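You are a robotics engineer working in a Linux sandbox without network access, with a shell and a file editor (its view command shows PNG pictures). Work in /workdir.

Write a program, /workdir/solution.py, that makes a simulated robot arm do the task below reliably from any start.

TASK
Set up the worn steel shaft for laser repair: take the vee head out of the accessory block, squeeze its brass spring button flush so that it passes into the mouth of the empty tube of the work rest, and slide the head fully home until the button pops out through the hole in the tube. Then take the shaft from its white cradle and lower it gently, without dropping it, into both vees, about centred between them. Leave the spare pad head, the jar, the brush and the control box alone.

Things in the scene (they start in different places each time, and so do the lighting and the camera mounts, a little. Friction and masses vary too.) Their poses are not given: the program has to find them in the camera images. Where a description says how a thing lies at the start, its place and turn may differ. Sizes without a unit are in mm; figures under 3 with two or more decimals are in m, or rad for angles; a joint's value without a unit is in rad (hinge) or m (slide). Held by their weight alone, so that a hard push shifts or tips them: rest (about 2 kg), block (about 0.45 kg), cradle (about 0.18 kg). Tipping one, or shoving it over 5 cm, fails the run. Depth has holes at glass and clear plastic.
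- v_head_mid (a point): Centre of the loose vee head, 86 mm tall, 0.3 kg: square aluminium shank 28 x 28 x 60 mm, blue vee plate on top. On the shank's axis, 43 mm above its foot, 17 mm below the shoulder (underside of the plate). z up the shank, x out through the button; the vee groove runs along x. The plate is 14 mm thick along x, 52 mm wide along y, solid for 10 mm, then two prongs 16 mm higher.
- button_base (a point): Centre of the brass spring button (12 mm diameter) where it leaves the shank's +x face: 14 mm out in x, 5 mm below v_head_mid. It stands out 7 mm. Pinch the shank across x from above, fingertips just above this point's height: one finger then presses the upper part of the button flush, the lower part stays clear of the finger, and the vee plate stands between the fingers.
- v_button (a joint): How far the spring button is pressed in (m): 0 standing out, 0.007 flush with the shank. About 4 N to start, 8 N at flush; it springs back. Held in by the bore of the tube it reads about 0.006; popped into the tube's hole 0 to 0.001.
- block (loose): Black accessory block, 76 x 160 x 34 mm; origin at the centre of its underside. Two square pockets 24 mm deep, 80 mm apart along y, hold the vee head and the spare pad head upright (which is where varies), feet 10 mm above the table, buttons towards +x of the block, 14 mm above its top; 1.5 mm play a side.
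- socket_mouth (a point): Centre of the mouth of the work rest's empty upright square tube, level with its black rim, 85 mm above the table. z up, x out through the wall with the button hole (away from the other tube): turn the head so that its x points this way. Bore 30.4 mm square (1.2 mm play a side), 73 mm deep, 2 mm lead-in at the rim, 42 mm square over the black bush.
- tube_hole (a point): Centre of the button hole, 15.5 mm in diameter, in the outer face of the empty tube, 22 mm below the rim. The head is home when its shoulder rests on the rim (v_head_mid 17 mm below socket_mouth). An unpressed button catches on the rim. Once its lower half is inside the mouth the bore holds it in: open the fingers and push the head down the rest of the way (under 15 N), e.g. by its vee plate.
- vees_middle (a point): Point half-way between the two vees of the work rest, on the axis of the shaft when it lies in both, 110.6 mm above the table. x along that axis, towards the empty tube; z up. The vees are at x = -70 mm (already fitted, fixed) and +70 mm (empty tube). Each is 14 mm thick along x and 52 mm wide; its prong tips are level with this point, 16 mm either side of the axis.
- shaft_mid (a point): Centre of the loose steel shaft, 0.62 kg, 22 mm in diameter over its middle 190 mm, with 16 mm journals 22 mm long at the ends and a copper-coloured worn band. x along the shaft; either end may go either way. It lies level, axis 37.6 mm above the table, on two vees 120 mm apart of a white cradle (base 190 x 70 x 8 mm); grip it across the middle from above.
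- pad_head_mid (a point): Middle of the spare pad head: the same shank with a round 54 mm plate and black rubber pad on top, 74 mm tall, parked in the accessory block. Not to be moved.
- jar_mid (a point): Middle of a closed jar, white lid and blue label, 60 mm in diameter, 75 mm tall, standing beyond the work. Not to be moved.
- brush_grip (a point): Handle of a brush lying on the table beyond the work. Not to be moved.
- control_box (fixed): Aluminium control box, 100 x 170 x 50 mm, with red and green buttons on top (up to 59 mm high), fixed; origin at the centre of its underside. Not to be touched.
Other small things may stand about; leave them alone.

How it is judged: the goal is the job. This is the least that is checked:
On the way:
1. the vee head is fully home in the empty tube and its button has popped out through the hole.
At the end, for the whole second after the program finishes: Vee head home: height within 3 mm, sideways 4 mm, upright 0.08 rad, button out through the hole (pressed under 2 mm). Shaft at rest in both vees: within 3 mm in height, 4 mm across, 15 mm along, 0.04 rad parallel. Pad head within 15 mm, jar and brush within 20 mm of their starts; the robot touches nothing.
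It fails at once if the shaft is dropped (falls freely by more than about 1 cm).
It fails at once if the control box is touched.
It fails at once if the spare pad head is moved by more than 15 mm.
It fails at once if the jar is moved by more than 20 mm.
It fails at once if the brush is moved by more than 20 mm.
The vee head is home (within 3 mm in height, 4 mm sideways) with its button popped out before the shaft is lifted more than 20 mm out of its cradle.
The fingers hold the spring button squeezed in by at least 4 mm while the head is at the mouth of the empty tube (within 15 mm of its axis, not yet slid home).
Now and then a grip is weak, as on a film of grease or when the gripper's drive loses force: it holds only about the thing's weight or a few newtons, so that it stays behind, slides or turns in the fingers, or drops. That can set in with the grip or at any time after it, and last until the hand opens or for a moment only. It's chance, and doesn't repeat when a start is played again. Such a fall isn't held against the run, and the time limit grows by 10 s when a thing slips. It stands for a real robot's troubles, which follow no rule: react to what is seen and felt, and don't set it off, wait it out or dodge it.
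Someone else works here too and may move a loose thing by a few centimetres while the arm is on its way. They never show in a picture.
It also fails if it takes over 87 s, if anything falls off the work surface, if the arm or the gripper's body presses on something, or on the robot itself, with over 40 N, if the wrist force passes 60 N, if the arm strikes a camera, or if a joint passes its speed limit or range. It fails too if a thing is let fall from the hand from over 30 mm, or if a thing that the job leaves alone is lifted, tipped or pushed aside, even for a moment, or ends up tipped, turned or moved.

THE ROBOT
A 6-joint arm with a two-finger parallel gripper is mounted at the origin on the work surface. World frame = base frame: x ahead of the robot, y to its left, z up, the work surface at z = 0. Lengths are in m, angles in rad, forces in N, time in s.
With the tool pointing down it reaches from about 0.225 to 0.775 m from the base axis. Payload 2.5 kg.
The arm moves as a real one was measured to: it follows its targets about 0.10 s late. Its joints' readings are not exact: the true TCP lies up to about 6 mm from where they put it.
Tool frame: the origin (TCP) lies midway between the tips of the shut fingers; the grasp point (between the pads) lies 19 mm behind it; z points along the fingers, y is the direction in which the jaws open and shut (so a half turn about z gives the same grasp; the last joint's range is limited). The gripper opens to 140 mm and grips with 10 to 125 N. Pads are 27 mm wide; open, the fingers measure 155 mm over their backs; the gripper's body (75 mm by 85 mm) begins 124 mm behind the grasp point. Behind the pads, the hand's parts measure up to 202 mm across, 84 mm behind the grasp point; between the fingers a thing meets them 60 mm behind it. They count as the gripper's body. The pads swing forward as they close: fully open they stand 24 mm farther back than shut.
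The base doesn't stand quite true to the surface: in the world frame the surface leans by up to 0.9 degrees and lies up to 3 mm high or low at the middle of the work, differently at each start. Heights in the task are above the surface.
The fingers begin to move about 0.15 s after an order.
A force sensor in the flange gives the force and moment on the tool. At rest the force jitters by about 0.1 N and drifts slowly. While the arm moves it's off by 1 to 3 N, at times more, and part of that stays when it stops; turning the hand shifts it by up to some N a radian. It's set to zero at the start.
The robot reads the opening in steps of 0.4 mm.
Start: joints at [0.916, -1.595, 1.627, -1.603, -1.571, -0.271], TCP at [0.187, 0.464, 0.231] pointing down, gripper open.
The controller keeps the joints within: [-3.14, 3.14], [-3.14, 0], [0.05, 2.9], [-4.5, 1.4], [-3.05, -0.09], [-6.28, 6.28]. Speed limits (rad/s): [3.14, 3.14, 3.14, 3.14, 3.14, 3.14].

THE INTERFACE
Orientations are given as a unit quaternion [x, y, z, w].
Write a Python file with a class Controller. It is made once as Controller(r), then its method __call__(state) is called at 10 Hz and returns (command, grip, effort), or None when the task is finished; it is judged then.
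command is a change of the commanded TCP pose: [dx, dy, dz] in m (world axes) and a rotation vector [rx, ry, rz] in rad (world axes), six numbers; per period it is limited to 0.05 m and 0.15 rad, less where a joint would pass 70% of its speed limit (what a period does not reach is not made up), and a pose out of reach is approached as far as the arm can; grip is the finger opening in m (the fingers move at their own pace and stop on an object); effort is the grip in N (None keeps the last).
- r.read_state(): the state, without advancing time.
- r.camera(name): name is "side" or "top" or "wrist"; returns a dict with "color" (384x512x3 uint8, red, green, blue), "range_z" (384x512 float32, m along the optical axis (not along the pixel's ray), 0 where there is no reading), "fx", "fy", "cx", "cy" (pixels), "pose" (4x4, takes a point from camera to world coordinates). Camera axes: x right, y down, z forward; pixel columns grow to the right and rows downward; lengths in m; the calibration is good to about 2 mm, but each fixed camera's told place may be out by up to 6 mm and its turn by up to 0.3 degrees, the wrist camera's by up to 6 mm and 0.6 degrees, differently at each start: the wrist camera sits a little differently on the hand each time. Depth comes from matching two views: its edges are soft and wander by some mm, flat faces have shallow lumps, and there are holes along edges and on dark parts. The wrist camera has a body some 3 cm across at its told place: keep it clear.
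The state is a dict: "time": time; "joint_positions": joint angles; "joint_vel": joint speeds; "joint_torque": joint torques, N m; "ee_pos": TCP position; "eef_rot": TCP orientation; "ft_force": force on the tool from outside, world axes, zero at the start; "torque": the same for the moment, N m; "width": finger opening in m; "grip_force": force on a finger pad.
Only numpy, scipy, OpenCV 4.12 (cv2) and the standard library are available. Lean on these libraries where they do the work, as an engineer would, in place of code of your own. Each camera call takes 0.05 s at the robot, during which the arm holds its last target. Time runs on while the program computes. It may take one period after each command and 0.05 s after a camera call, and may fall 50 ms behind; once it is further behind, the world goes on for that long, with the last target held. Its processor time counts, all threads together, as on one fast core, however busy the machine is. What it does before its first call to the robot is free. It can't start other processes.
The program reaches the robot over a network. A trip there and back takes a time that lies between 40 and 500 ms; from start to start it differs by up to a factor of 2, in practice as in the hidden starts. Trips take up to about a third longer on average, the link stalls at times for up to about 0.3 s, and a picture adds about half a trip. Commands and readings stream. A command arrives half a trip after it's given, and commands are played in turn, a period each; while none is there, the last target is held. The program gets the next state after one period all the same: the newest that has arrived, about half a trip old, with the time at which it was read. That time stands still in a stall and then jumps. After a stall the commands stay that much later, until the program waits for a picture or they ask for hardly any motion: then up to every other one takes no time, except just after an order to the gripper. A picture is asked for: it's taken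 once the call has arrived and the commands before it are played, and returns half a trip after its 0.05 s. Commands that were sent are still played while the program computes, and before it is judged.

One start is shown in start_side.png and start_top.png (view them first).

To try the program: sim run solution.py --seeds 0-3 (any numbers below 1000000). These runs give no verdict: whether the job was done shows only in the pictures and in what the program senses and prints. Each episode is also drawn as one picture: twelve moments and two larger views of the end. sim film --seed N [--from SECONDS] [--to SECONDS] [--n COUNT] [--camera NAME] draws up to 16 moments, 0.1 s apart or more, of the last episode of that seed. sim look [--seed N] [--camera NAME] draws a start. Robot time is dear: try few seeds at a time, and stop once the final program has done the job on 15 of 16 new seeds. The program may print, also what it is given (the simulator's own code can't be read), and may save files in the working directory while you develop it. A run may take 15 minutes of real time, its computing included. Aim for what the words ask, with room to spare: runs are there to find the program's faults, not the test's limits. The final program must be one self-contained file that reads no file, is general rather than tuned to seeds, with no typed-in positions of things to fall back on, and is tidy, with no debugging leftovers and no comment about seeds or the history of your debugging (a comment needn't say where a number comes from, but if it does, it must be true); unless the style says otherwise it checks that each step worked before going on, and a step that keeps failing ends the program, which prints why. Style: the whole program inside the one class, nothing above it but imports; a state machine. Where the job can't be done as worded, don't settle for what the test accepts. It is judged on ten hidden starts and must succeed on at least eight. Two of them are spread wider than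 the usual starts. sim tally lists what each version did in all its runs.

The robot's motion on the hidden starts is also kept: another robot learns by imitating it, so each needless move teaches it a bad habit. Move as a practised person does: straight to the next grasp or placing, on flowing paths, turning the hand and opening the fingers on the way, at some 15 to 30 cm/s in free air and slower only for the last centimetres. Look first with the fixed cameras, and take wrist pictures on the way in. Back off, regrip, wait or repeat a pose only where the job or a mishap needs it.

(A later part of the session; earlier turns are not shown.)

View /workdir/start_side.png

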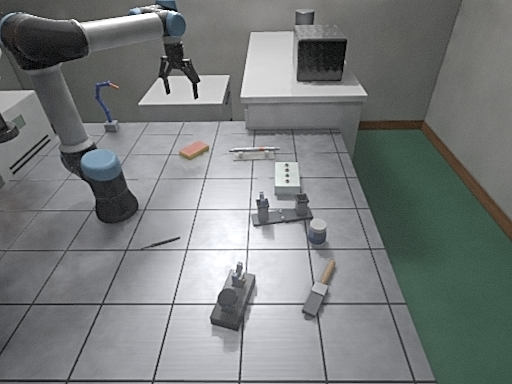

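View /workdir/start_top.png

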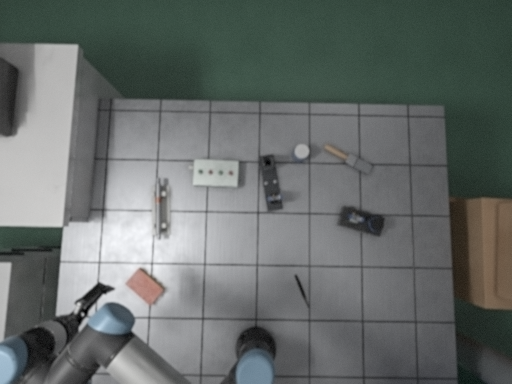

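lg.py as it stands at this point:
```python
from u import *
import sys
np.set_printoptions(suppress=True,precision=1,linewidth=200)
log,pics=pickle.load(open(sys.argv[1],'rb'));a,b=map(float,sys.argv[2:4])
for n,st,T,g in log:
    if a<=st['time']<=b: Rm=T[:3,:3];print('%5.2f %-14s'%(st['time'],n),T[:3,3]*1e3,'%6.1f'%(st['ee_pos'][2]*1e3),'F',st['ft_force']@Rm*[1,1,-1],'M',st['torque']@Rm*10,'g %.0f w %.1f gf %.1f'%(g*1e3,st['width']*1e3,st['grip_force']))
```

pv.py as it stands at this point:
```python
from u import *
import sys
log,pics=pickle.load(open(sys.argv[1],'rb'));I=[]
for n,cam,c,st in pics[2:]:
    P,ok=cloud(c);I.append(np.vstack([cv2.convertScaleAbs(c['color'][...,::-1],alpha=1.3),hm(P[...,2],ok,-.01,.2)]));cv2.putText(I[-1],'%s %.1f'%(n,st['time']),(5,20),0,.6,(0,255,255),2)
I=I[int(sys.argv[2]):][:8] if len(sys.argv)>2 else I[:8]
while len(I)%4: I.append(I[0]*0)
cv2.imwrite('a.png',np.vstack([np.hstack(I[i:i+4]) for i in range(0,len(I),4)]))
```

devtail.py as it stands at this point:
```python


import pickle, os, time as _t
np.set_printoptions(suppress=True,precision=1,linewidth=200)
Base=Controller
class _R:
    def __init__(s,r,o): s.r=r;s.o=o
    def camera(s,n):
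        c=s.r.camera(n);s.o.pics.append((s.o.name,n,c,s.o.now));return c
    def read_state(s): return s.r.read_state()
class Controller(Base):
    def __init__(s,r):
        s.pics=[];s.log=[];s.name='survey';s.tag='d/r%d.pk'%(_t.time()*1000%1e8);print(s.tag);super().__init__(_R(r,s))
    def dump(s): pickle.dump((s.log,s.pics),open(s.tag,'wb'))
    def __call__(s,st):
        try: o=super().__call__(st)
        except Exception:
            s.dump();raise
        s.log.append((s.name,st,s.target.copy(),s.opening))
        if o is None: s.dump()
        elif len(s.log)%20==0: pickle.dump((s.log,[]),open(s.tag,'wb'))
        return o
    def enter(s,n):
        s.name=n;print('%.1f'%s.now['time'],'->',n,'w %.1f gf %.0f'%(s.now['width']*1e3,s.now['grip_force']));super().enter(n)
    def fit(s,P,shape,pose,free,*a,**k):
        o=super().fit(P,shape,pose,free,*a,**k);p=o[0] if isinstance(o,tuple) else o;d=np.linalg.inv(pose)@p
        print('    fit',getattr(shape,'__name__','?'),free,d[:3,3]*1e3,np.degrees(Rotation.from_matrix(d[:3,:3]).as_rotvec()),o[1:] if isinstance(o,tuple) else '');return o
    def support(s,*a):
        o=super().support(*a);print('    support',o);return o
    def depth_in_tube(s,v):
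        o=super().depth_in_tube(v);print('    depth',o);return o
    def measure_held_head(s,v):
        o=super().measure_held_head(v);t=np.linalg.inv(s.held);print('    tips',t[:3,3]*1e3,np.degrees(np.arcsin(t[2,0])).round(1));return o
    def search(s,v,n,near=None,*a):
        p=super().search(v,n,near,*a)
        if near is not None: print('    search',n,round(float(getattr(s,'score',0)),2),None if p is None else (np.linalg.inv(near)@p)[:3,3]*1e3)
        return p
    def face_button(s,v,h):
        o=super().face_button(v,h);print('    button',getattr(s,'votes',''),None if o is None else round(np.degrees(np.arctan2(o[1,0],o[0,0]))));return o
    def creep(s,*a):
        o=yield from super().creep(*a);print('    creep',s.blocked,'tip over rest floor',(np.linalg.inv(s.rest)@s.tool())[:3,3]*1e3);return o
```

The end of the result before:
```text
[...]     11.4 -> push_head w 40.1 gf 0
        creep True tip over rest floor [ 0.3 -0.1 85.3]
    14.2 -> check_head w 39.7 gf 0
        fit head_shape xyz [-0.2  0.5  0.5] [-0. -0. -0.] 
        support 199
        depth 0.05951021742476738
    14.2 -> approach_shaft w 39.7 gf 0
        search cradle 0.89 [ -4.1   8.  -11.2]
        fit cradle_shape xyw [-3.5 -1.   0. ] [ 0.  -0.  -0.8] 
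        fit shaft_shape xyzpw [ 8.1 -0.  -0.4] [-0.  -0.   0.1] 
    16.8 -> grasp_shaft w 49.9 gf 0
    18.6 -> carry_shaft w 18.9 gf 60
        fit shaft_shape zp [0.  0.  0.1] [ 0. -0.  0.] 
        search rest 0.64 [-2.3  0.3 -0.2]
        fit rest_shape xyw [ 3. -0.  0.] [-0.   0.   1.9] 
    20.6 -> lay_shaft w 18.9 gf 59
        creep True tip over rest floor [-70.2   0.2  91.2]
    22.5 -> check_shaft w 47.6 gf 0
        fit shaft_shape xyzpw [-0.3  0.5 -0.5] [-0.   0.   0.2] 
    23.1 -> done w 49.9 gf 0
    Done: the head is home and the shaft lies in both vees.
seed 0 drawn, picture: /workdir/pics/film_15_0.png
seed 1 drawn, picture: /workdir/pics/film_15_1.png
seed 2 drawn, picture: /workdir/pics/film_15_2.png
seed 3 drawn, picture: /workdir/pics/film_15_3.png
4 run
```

```bash
cd /workdir; sed -i "s/(_t.time()\*1000%1e8)/(int.from_bytes(os.urandom(3),'big'))/" devtail.py; python3 lg.py d/r17299360.pk 5 6.3;echo; python3 lg.py d/r17299360.pk 8.8 9.9; echo; python3 lg.py d/r17299360.pk 12.6 20;  python3 lg.py d/r17299362.pk 20.5 24; python3 pv.py d/r17299362.pk; sim tally
```

View /workdir/a.png

```text
 5.08 grasp_head     [ 466.1 -206.7   48.9]   49.2 F [ 3.2 -8.5  0.1] M [3.  1.1 0.2] g 0 w 60.1 gf 0.0
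 5.19 grasp_head     [ 466.1 -206.7   48.9]   48.9 F [ 3.2 -8.7  0.4] M [3.  0.9 0.1] g 0 w 46.1 gf 0.0
 5.28 carry_head     [ 466.1 -206.7   52. ]   49.3 F [ 2.4 -9.3  2.6] M [ 4.8 -1.3  0. ] g 0 w 26.8 gf 22.5
 5.39 carry_head     [ 466.1 -206.7   60.8]   49.3 F [ 3.1 -9.8  5.1] M [ 6.7 -0.2  0.1] g 0 w 26.8 gf 22.9
 5.49 carry_head     [ 466.1 -206.7   70.3]   50.0 F [ 2.9 -8.8 -2.2] M [3.2 0.6 0.1] g 0 w 26.8 gf 22.0
 5.58 carry_head     [ 466.1 -206.7   82.2]   54.2 F [ 3.5 -8.8 -2.5] M [2.9 0.9 0.1] g 0 w 26.8 gf 20.0
 5.69 carry_head     [ 466.1 -206.7  100.1]   63.3 F [ 3.  -8.7 -1.5] M [3.6 0.8 0.1] g 0 w 26.8 gf 15.5
 5.79 carry_head     [ 466.1 -206.7  103.5]   73.7 F [ 2.4 -8.8 -1.8] M [3.  0.8 0. ] g 0 w 13.2 gf 14.2
 6.04 find_head      [ 466.1 -206.7  103.5]   99.9 F [ 3.2 -8.2 -0.1] M [2.7 1.  0.1] g 60 w 0.0 gf 0.0
 6.15 find_head      [ 466.1 -206.7  103.5]  101.8 F [ 3.3 -8.2 -0.5] M [2.7 1.1 0.1] g 60 w 0.0 gf 0.0
 6.25 find_head      [ 466.1 -206.7  103.5]  103.4 F [ 3.1 -8.5 -0.4] M [2.8 0.9 0. ] g 60 w 0.0 gf 0.0

 8.87 grasp_head     [ 467.4 -205.7   48.9]   49.2 F [ 3.4 -8.5 -0.1] M [2.9 1.  0.2] g 0 w 60.1 gf 0.0
 8.97 grasp_head     [ 467.4 -205.7   48.9]   48.9 F [ 3.3 -8.6  0.4] M [2.9 0.9 0.1] g 0 w 48.0 gf 0.0
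 9.07 carry_head     [ 467.4 -205.7   52.1]   49.4 F [  5.  -10.6   6.2] M [10.2  3.6  0.1] g 0 w 26.8 gf 23.4
 9.17 carry_head     [ 467.4 -205.7   60.7]   49.4 F [  3.3 -10.6   5.8] M [9.4 0.7 0.1] g 0 w 26.8 gf 23.2
 9.28 carry_head     [ 467.4 -205.7   70.1]   50.0 F [ 3.4 -9.4 -1.9] M [ 6.4  0.9 -0. ] g 0 w 26.8 gf 22.3
 9.38 carry_head     [ 467.4 -205.7   81.8]   54.8 F [ 3.2 -9.3 -1.9] M [ 6.  1. -0.] g 0 w 27.2 gf 11.1
 9.45 carry_head     [ 467.4 -205.7   99.5]   61.0 F [ 3.1 -9.4 -1.2] M [ 6.3  0.9 -0. ] g 0 w 27.2 gf 9.4
 9.57 carry_head     [ 467.4 -205.7  102.9]   72.6 F [ 2.9 -9.9 -1.8] M [ 7.3  1.3 -0. ] g 0 w 13.2 gf 11.7
 9.85 find_head      [ 467.4 -205.7  102.9]   99.4 F [ 2.9 -8.1 -0. ] M [2.7 0.8 0.1] g 60 w 0.0 gf 0.0

12.69 grasp_head     [ 468.6 -204.5   49. ]   49.1 F [ 3.2 -8.5  0.1] M [2.8 1.  0. ] g 0 w 60.1 gf 0.0
12.79 grasp_head     [ 468.6 -204.5   49. ]   49.0 F [ 3.3 -8.   0.2] M [2.8 1.  0.1] g 0 w 43.8 gf 0.0
12.89 carry_head     [ 468.6 -204.5   52.5]   49.4 F [  2.4 -10.8   5.3] M [10.6  0.1  0.1] g 0 w 26.8 gf 23.2
12.98 carry_head     [ 468.6 -204.5   61.8]   49.4 F [  3.2 -10.5   5.9] M [9.9 0.8 0.3] g 0 w 26.8 gf 23.4
13.09 carry_head     [ 468.6 -204.5   71.7]   50.3 F [ 3.2 -8.8 -3.9] M [5.4 1.  0.1] g 0 w 26.8 gf 22.5
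13.19 carry_head     [ 468.6 -204.5   85. ]   55.9 F [ 3.2 -8.7 -4. ] M [4.9 1.  0.1] g 0 w 26.8 gf 22.5
13.29 carry_head     [ 468.6 -204.5  104.9]   65.1 F [ 2.7 -9.1 -4.4] M [5.5 0.6 0.1] g 0 w 26.8 gf 22.5
13.38 carry_head     [ 468.6 -204.4  130.3]   75.4 F [ 2.5 -8.2 -4.5] M [2.6 0.7 0.3] g 0 w 26.8 gf 22.6
13.49 carry_head     [ 472.  -198.7  152.1]   92.3 F [ 2.8 -9.2 -4.6] M [2.8 0.3 0.1] g 0 w 26.8 gf 22.6
13.59 carry_head     [ 479.8 -185.5  166.3]  114.1 F [ 1.2 -8.5 -5. ] M [3.1 0.3 0.2] g 0 w 26.8 gf 22.6
13.69 carry_head     [ 490.2 -167.8  173.5]  137.6 F [ 1.  -8.5 -3.2] M [ 3.7 -0.4 -0. ] g 0 w 26.8 gf 22.6
13.79 carry_head     [ 502.1 -147.7  176.1]  156.4 F [ -1.1 -10.   -1.9] M [ 3.9 -0.8  0. ] g 0 w 26.8 gf 22.6
13.89 carry_head     [ 514.2 -127.2  176.3]  168.2 F [-0.6 -8.2 -3.1] M [ 3.3 -0.5 -0.1] g 0 w 26.8 gf 22.6
13.99 carry_head     [ 526.6 -106.3  176.5]  173.9 F [ 0.1 -8.  -1.2] M [ 2.6 -0.5  0.1] g 0 w 26.8 gf 22.6
14.07 carry_head     [540.  -83.5 176. ]  175.6 F [ 0.3 -5.9 -1.6] M [ 2.1 -0.4 -0.1] g 0 w 26.8 gf 22.6
14.18 carry_head     [551.7 -63.7 173.1]  176.1 F [-0.1 -6.5 -2.8] M [ 2.3 -0.8  0. ] g 0 w 26.8 gf 22.6
14.29 carry_head     [559.7 -50.  167.5]  176.1 F [ 0.1 -5.2 -2.7] M [ 1.9 -0.8 -0. ] g 0 w 26.8 gf 22.6
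14.39 carry_head     [563.1 -44.3 159.8]  174.8 F [-0.5 -4.7 -2.9] M [ 1.2 -0.  -0.1] g 0 w 26.8 gf 22.6
14.49 carry_head     [563.4 -43.8 156.4]  171.1 F [ 1.  -4.3 -2.5] M [ 0.8  0.8 -0.1] g 0 w 26.8 gf 22.6
14.59 insert_head    [563.7 -44.3 153.1]  164.9 F [ 1.  -3.9 -3.1] M [ 0.6  1.1 -0.1] g 0 w 26.8 gf 22.6
14.86 insert_head    [564.6 -45.5 143.3]  156.1 F [ 0.1 -4.7 -2.8] M [ 1.7 -0.1 -0.1] g 0 w 26.8 gf 22.6
14.96 insert_head    [565.2 -46.3 134.8]  154.7 F [ 0.5 -4.8 -2.2] M [ 1.9  0.3 -0.2] g 0 w 26.8 gf 22.6
15.06 insert_head    [565.2 -46.4 128.9]  148.9 F [ 0.7 -4.7 -1.8] M [ 1.6  0.  -0. ] g 0 w 26.8 gf 22.6
15.16 insert_head    [565.2 -46.3 125.8]  140.0 F [ 0.6 -5.  -3.2] M [ 1.4 -0.2  0. ] g 0 w 26.8 gf 22.6
15.25 insert_head    [565.2 -46.3 124.6]  133.1 F [ 0.6 -4.2 -3.1] M [ 1.4  0.  -0.1] g 0 w 26.8 gf 22.6
15.36 insert_head    [565.2 -46.3 123.4]  127.6 F [-0.  -4.3 -3.5] M [ 1.4  0.  -0. ] g 0 w 26.8 gf 22.6
15.46 insert_head    [565.2 -46.3 120.2]  125.2 F [ 0.7 -4.3 -2.8] M [ 1.6  0.  -0.2] g 0 w 26.8 gf 22.6
15.56 insert_head    [565.2 -46.2 116.3]  123.9 F [-0.2 -4.6 -2.8] M [ 1.4  0.1 -0.1] g 0 w 26.8 gf 22.6
15.66 insert_head    [565.2 -46.2 112.4]  122.1 F [ 0.1 -3.6 -3.1] M [ 1.3  0.  -0.1] g 0 w 26.8 gf 22.6
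15.76 insert_head    [565.2 -46.1 108.5]  118.8 F [ 0.4 -3.7 -2.8] M [ 1.5  0.1 -0.1] g 0 w 26.8 gf 22.6
15.86 insert_head    [565.1 -46.1 104.6]  114.9 F [ 0.6 -4.5 -2.9] M [ 1.5  0.1 -0.1] g 0 w 26.8 gf 22.6
15.96 insert_head    [565.1 -46.  100.7]  111.0 F [ 0.6 -4.3 -2.9] M [ 1.3  0.1 -0. ] g 0 w 26.8 gf 22.6
16.05 insert_head    [565.1 -45.9  96.8]  107.4 F [ 0.  -4.6 -2.7] M [ 1.4  0.1 -0.2] g 0 w 26.8 gf 22.6
16.16 insert_head    [565.1 -45.9  92.9]  103.2 F [ 0.4 -4.4 -2.9] M [ 1.4  0.1 -0.1] g 0 w 26.8 gf 22.6
16.26 insert_head    [565.1 -45.8  88.9]   99.3 F [ 0.2 -4.4 -2.8] M [ 1.4  0.1 -0.1] g 0 w 26.8 gf 22.6
16.36 insert_head    [565.1 -45.8  86.7]   95.4 F [-0.  -4.4 -2.8] M [1.6 0.  0. ] g 0 w 26.8 gf 22.6
16.40 insert_head    [565.  -45.8  85.4]   93.8 F [ 0.  -5.1 -2.7] M [ 1.6  0.  -0.1] g 0 w 26.8 gf 22.6
16.56 insert_head    [565.  -45.8  85.4]   88.1 F [ 0.3 -4.6 -3.1] M [1.5 0.  0. ] g 40 w 26.8 gf 22.6
16.65 insert_head    [565.  -45.8  85.4]   86.2 F [ 0.6 -4.6 -2.9] M [1.3 0.1 0.1] g 40 w 26.8 gf 22.6
16.76 insert_head    [565.  -45.8  85.4]   85.2 F [ 0.7 -4.6 -3.1] M [ 1.4  0.2 -0.2] g 40 w 26.8 gf 22.6
16.84 push_head      [565.1 -45.8  87.7]   85.1 F [ 0.6 -4.9 -0. ] M [2.4 0.2 0. ] g 40 w 36.7 gf 0.0
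17.12 push_head      [565.1 -45.9  94.8]   85.4 F [ 0.2 -4.4  0.2] M [ 1.4  0.1 -0.1] g 40 w 40.1 gf 0.0
17.23 push_head      [565.1 -46.  101.8]   86.5 F [ 0.  -4.4 -0.3] M [ 1.3 -0.1 -0.1] g 40 w 40.1 gf 0.0
17.32 push_head      [565.1 -46.  104.2]   90.6 F [ 0.4 -4.8 -1.1] M [ 1.4 -0.1 -0.1] g 40 w 40.1 gf 0.0
17.43 push_head      [565.1 -46.  104.2]   97.3 F [ 0.5 -4.9 -1.1] M [ 1.4  0.1 -0.3] g 19 w 40.1 gf 0.0
17.52 push_head      [565.1 -46.  104.2]  102.4 F [ 0.8 -4.6 -0.9] M [ 1.5 -0.1 -0.2] g 19 w 40.1 gf 0.0
17.62 push_head      [565.1 -46.  104.2]  104.0 F [ 0.5 -4.6 -0.9] M [ 1.5 -0.1 -0. ] g 19 w 40.1 gf 0.0
17.72 push_head      [565.1 -46.  102. ]  104.2 F [ 0.9 -4.9 -1.1] M [ 1.4  0.2 -0.1] g 19 w 26.1 gf 0.0
17.82 push_head      [565.1 -46.   99.2]  104.2 F [ 0.4 -4.6 -0.9] M [ 1.6  0.1 -0.1] g 19 w 18.9 gf 0.0
17.92 push_head      [565.1 -45.9  96.3]  103.4 F [ 0.7 -4.4 -0.4] M [ 1.4  0.  -0.2] g 19 w 18.9 gf 0.0
18.02 push_head      [565.1 -45.9  93.5]  100.9 F [ 0.3 -4.3  0.2] M [ 1.3  0.1 -0.2] g 19 w 18.9 gf 0.0
18.12 push_head      [565.1 -45.9  90.7]   98.1 F [ 0.5 -4.4  0.1] M [ 1.3  0.2 -0. ] g 19 w 18.9 gf 0.0
18.23 push_head      [565.1 -45.8  87.8]   95.3 F [-0.3 -4.9  0.2] M [ 1.5  0.1 -0.1] g 19 w 18.9 gf 0.0
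18.32 push_head      [565.  -45.8  85.7]   92.5 F [ 0.  -4.2  0.7] M [ 1.4  0.  -0.1] g 19 w 18.9 gf 0.0
18.38 push_head      [565.  -45.8  85.7]   91.1 F [ 0.5 -4.4  0.9] M [ 1.3  0.  -0.1] g 19 w 18.9 gf 0.0
18.52 push_head      [565.  -45.8  85.7]   87.1 F [ 0.2 -4.5  0.7] M [ 1.4  0.1 -0. ] g 19 w 18.9 gf 0.0
18.62 push_head      [565.  -45.8  85.2]   85.8 F [ 0.6 -4.6 -0.2] M [ 1.4  0.2 -0. ] g 19 w 18.9 gf 0.0
18.73 push_head      [565.  -45.8  84.7]   85.7 F [ 0.6 -4.6  0.3] M [ 1.4  0.2 -0.1] g 19 w 18.9 gf 0.0
18.82 push_head      [565.  -45.8  84.3]   85.6 F [ 0.8 -4.6  0.3] M [ 1.5  0.1 -0.1] g 19 w 18.9 gf 0.0
18.93 push_head      [565.  -45.8  83.8]   85.1 F [ 0.2 -4.3  0.3] M [ 1.4  0.  -0.1] g 19 w 18.9 gf 0.0
19.02 push_head      [565.  -45.8  83.3]   84.6 F [ 0.  -4.3  0.1] M [1.4 0.1 0. ] g 19 w 18.9 gf 0.0
19.12 push_head      [565.  -45.8  82.9]   84.2 F [ 0.  -4.3  0.5] M [ 1.3  0.1 -0.1] g 19 w 18.9 gf 0.0
19.22 push_head      [565.  -45.8  82.4]   83.7 F [ 0.7 -4.3  0.4] M [ 1.4  0.1 -0.1] g 19 w 18.9 gf 0.0
19.32 push_head      [565.  -45.8  82.2]   83.4 F [ 1.3 -5.7  4.6] M [ 5.8  2.4 -0.2] g 19 w 18.9 gf 2.1
19.43 push_head      [565.  -45.8  84.2]   83.2 F [ 2.  -7.9  9.5] M [12.5  5.4 -0.1] g 40 w 18.9 gf 4.5
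19.51 push_head      [565.  -45.8  84.2]   83.2 F [ 2.4 -9.3 12.9] M [16.9  7.4 -0.2] g 40 w 18.9 gf 6.2
19.62 push_head      [565.  -45.8  84.2]   83.4 F [ 1.2 -5.6  2.7] M [ 6.1  2.1 -0.1] g 40 w 18.9 gf 1.4
19.73 push_head      [565.  -45.8  84.2]   84.1 F [ 0.5 -4.5  0.5] M [ 1.4  0.1 -0. ] g 40 w 31.0 gf 0.0
19.81 approach_shaft [565.  -45.8  87.5]   84.2 F [ 0.4 -4.1  0.1] M [ 1.3  0.1 -0. ] g 50 w 40.1 gf 0.0
20.50 carry_shaft    [581.3  80.7 113.7]  124.9 F [ 3.7 -1.  -5.6] M [ 3.5  0.3 -0. ] g 0 w 18.9 gf 58.7
20.61 lay_shaft      [581.4  81.  110.3]  121.5 F [ 2.6 -1.5 -5.7] M [3.9 0.2 0. ] g 0 w 18.9 gf 58.7
20.93 lay_shaft      [581.5  81.7 101.6]  113.0 F [ 2.7 -0.  -6.9] M [ 0.2  0.3 -0.1] g 0 w 18.9 gf 58.6
21.02 lay_shaft      [581.5  81.9  95.5]  112.2 F [ 3.2  0.5 -6.3] M [ 0.2  0.1 -0. ] g 0 w 18.9 gf 58.6
21.13 lay_shaft      [581.5  81.9  92.1]  107.5 F [ 2.7 -0.2 -5.5] M [ 0.4  0.2 -0. ] g 0 w 18.9 gf 58.6
21.23 lay_shaft      [581.5  81.9  90.1]  101.4 F [ 3.2  0.4 -6.5] M [-0.4  0.6 -0.1] g 0 w 18.9 gf 58.6
21.32 lay_shaft      [581.5  81.9  88.1]   95.9 F [ 2.9  0.3 -7.6] M [-0.3  0.3 -0.1] g 0 w 18.9 gf 58.6
21.43 lay_shaft      [581.5  81.9  86.4]   92.1 F [ 3.2 -0.  -6.9] M [-0.2  0.3 -0.1] g 0 w 18.9 gf 58.6
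21.52 lay_shaft      [581.5  81.9  86.4]   89.9 F [ 2.6  0.2 -6.7] M [-0.1  0.1 -0. ] g 0 w 18.9 gf 58.6
21.62 lay_shaft      [581.5  81.9  86.4]   87.8 F [ 3.4  0.  -6.5] M [-0.   0.3 -0.1] g 0 w 18.9 gf 58.6
21.73 lay_shaft      [581.5  81.9  85.9]   86.2 F [ 3.   0.7 -5.2] M [-2.7 -0.3 -0.7] g 0 w 18.9 gf 58.7
21.81 lay_shaft      [581.5  81.9  85.4]   85.9 F [ 3.2  1.2 -4.6] M [-3.7 -0.3 -0.8] g 0 w 18.9 gf 58.8
21.91 lay_shaft      [581.5  81.9  84.9]   85.9 F [ 3.1  1.3 -4.7] M [-3.9  0.1 -0.9] g 0 w 18.9 gf 58.8
22.02 lay_shaft      [581.5  81.9  84.4]   85.6 F [ 3.1  1.  -4. ] M [-2.6 -0.4 -1.3] g 0 w 18.9 gf 58.9
22.12 lay_shaft      [581.5  81.9  84.4]   85.2 F [4.1 1.3 0.1] M [-4.6  3.4 -0.9] g 50 w 18.9 gf 59.3
22.21 lay_shaft      [581.5  81.9  84.4]   85.1 F [5.3 2.3 4.4] M [-7.7  7.2 -1. ] g 50 w 18.9 gf 59.7
22.32 lay_shaft      [581.5  81.9  84.4]   85.0 F [6.5 3.5 8.9] M [-11.   11.5  -0.8] g 50 w 18.9 gf 60.2
22.42 lay_shaft      [581.5  81.9  84.4]   84.9 F [3.4 1.8 0.2] M [-5.1  1.1 -0.4] g 50 w 21.2 gf 13.5
22.52 check_shaft    [581.5  81.9  87.5]   84.5 F [ 3.2 -0.2  0.5] M [-0.1  0.5 -0.1] g 50 w 47.6 gf 0.0
22.62 check_shaft    [581.5  81.9  96.7]   84.5 F [3.1 0.3 0. ] M [ 0.   0.5 -0. ] g 50 w 49.9 gf 0.0
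22.72 check_shaft    [581.5  81.9 111.9]   84.6 F [ 3.1  0.  -0.1] M [-0.1  0.5 -0.1] g 50 w 49.9 gf 0.0
22.83 check_shaft    [581.5  81.9 127.2]   88.2 F [ 3.4 -0.1 -1.7] M [-0.2  0.6 -0. ] g 50 w 49.9 gf 0.0
22.93 check_shaft    [581.5  81.9 136.4]   96.0 F [ 2.9 -0.2 -0.7] M [-0.1  0.4 -0. ] g 50 w 49.9 gf 0.0
23.02 check_shaft    [581.5  81.9 139.4]  109.8 F [ 2.4 -0.3 -0.9] M [-0.   0.3 -0.1] g 50 w 49.9 gf 0.0
23.10 done           [581.5  81.9 139.4]  121.1 F [ 3.7  1.  -0.4] M [-0.1  0.3 -0.1] g 50 w 49.9 gf 0.0
version 1, cap.py: 1 runs, on seeds 0; peak wrist force 0 N, highest fall 0 mm, largest shift of a thing to be left alone 0 mm
version 2, cap.py: 7 runs, on seeds 1-7; peak wrist force 0 N, highest fall 0 mm, largest shift of a thing to be left alone 0 mm
version 3, ex.py: 1 runs, on seeds 1; peak wrist force 33 N, highest fall 0 mm, largest shift of a thing to be left alone 0 mm
version 4, dev.py: 2 runs, on seeds 0-1; peak wrist force 61 N, highest fall 0 mm, largest shift of a thing to be left alone 0 mm
version 5, dev.py: 4 runs, on seeds 0-3; peak wrist force 17 N, highest fall 1 mm, largest shift of a thing to be left alone 4 mm
The program as it stands hasn't run.
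```

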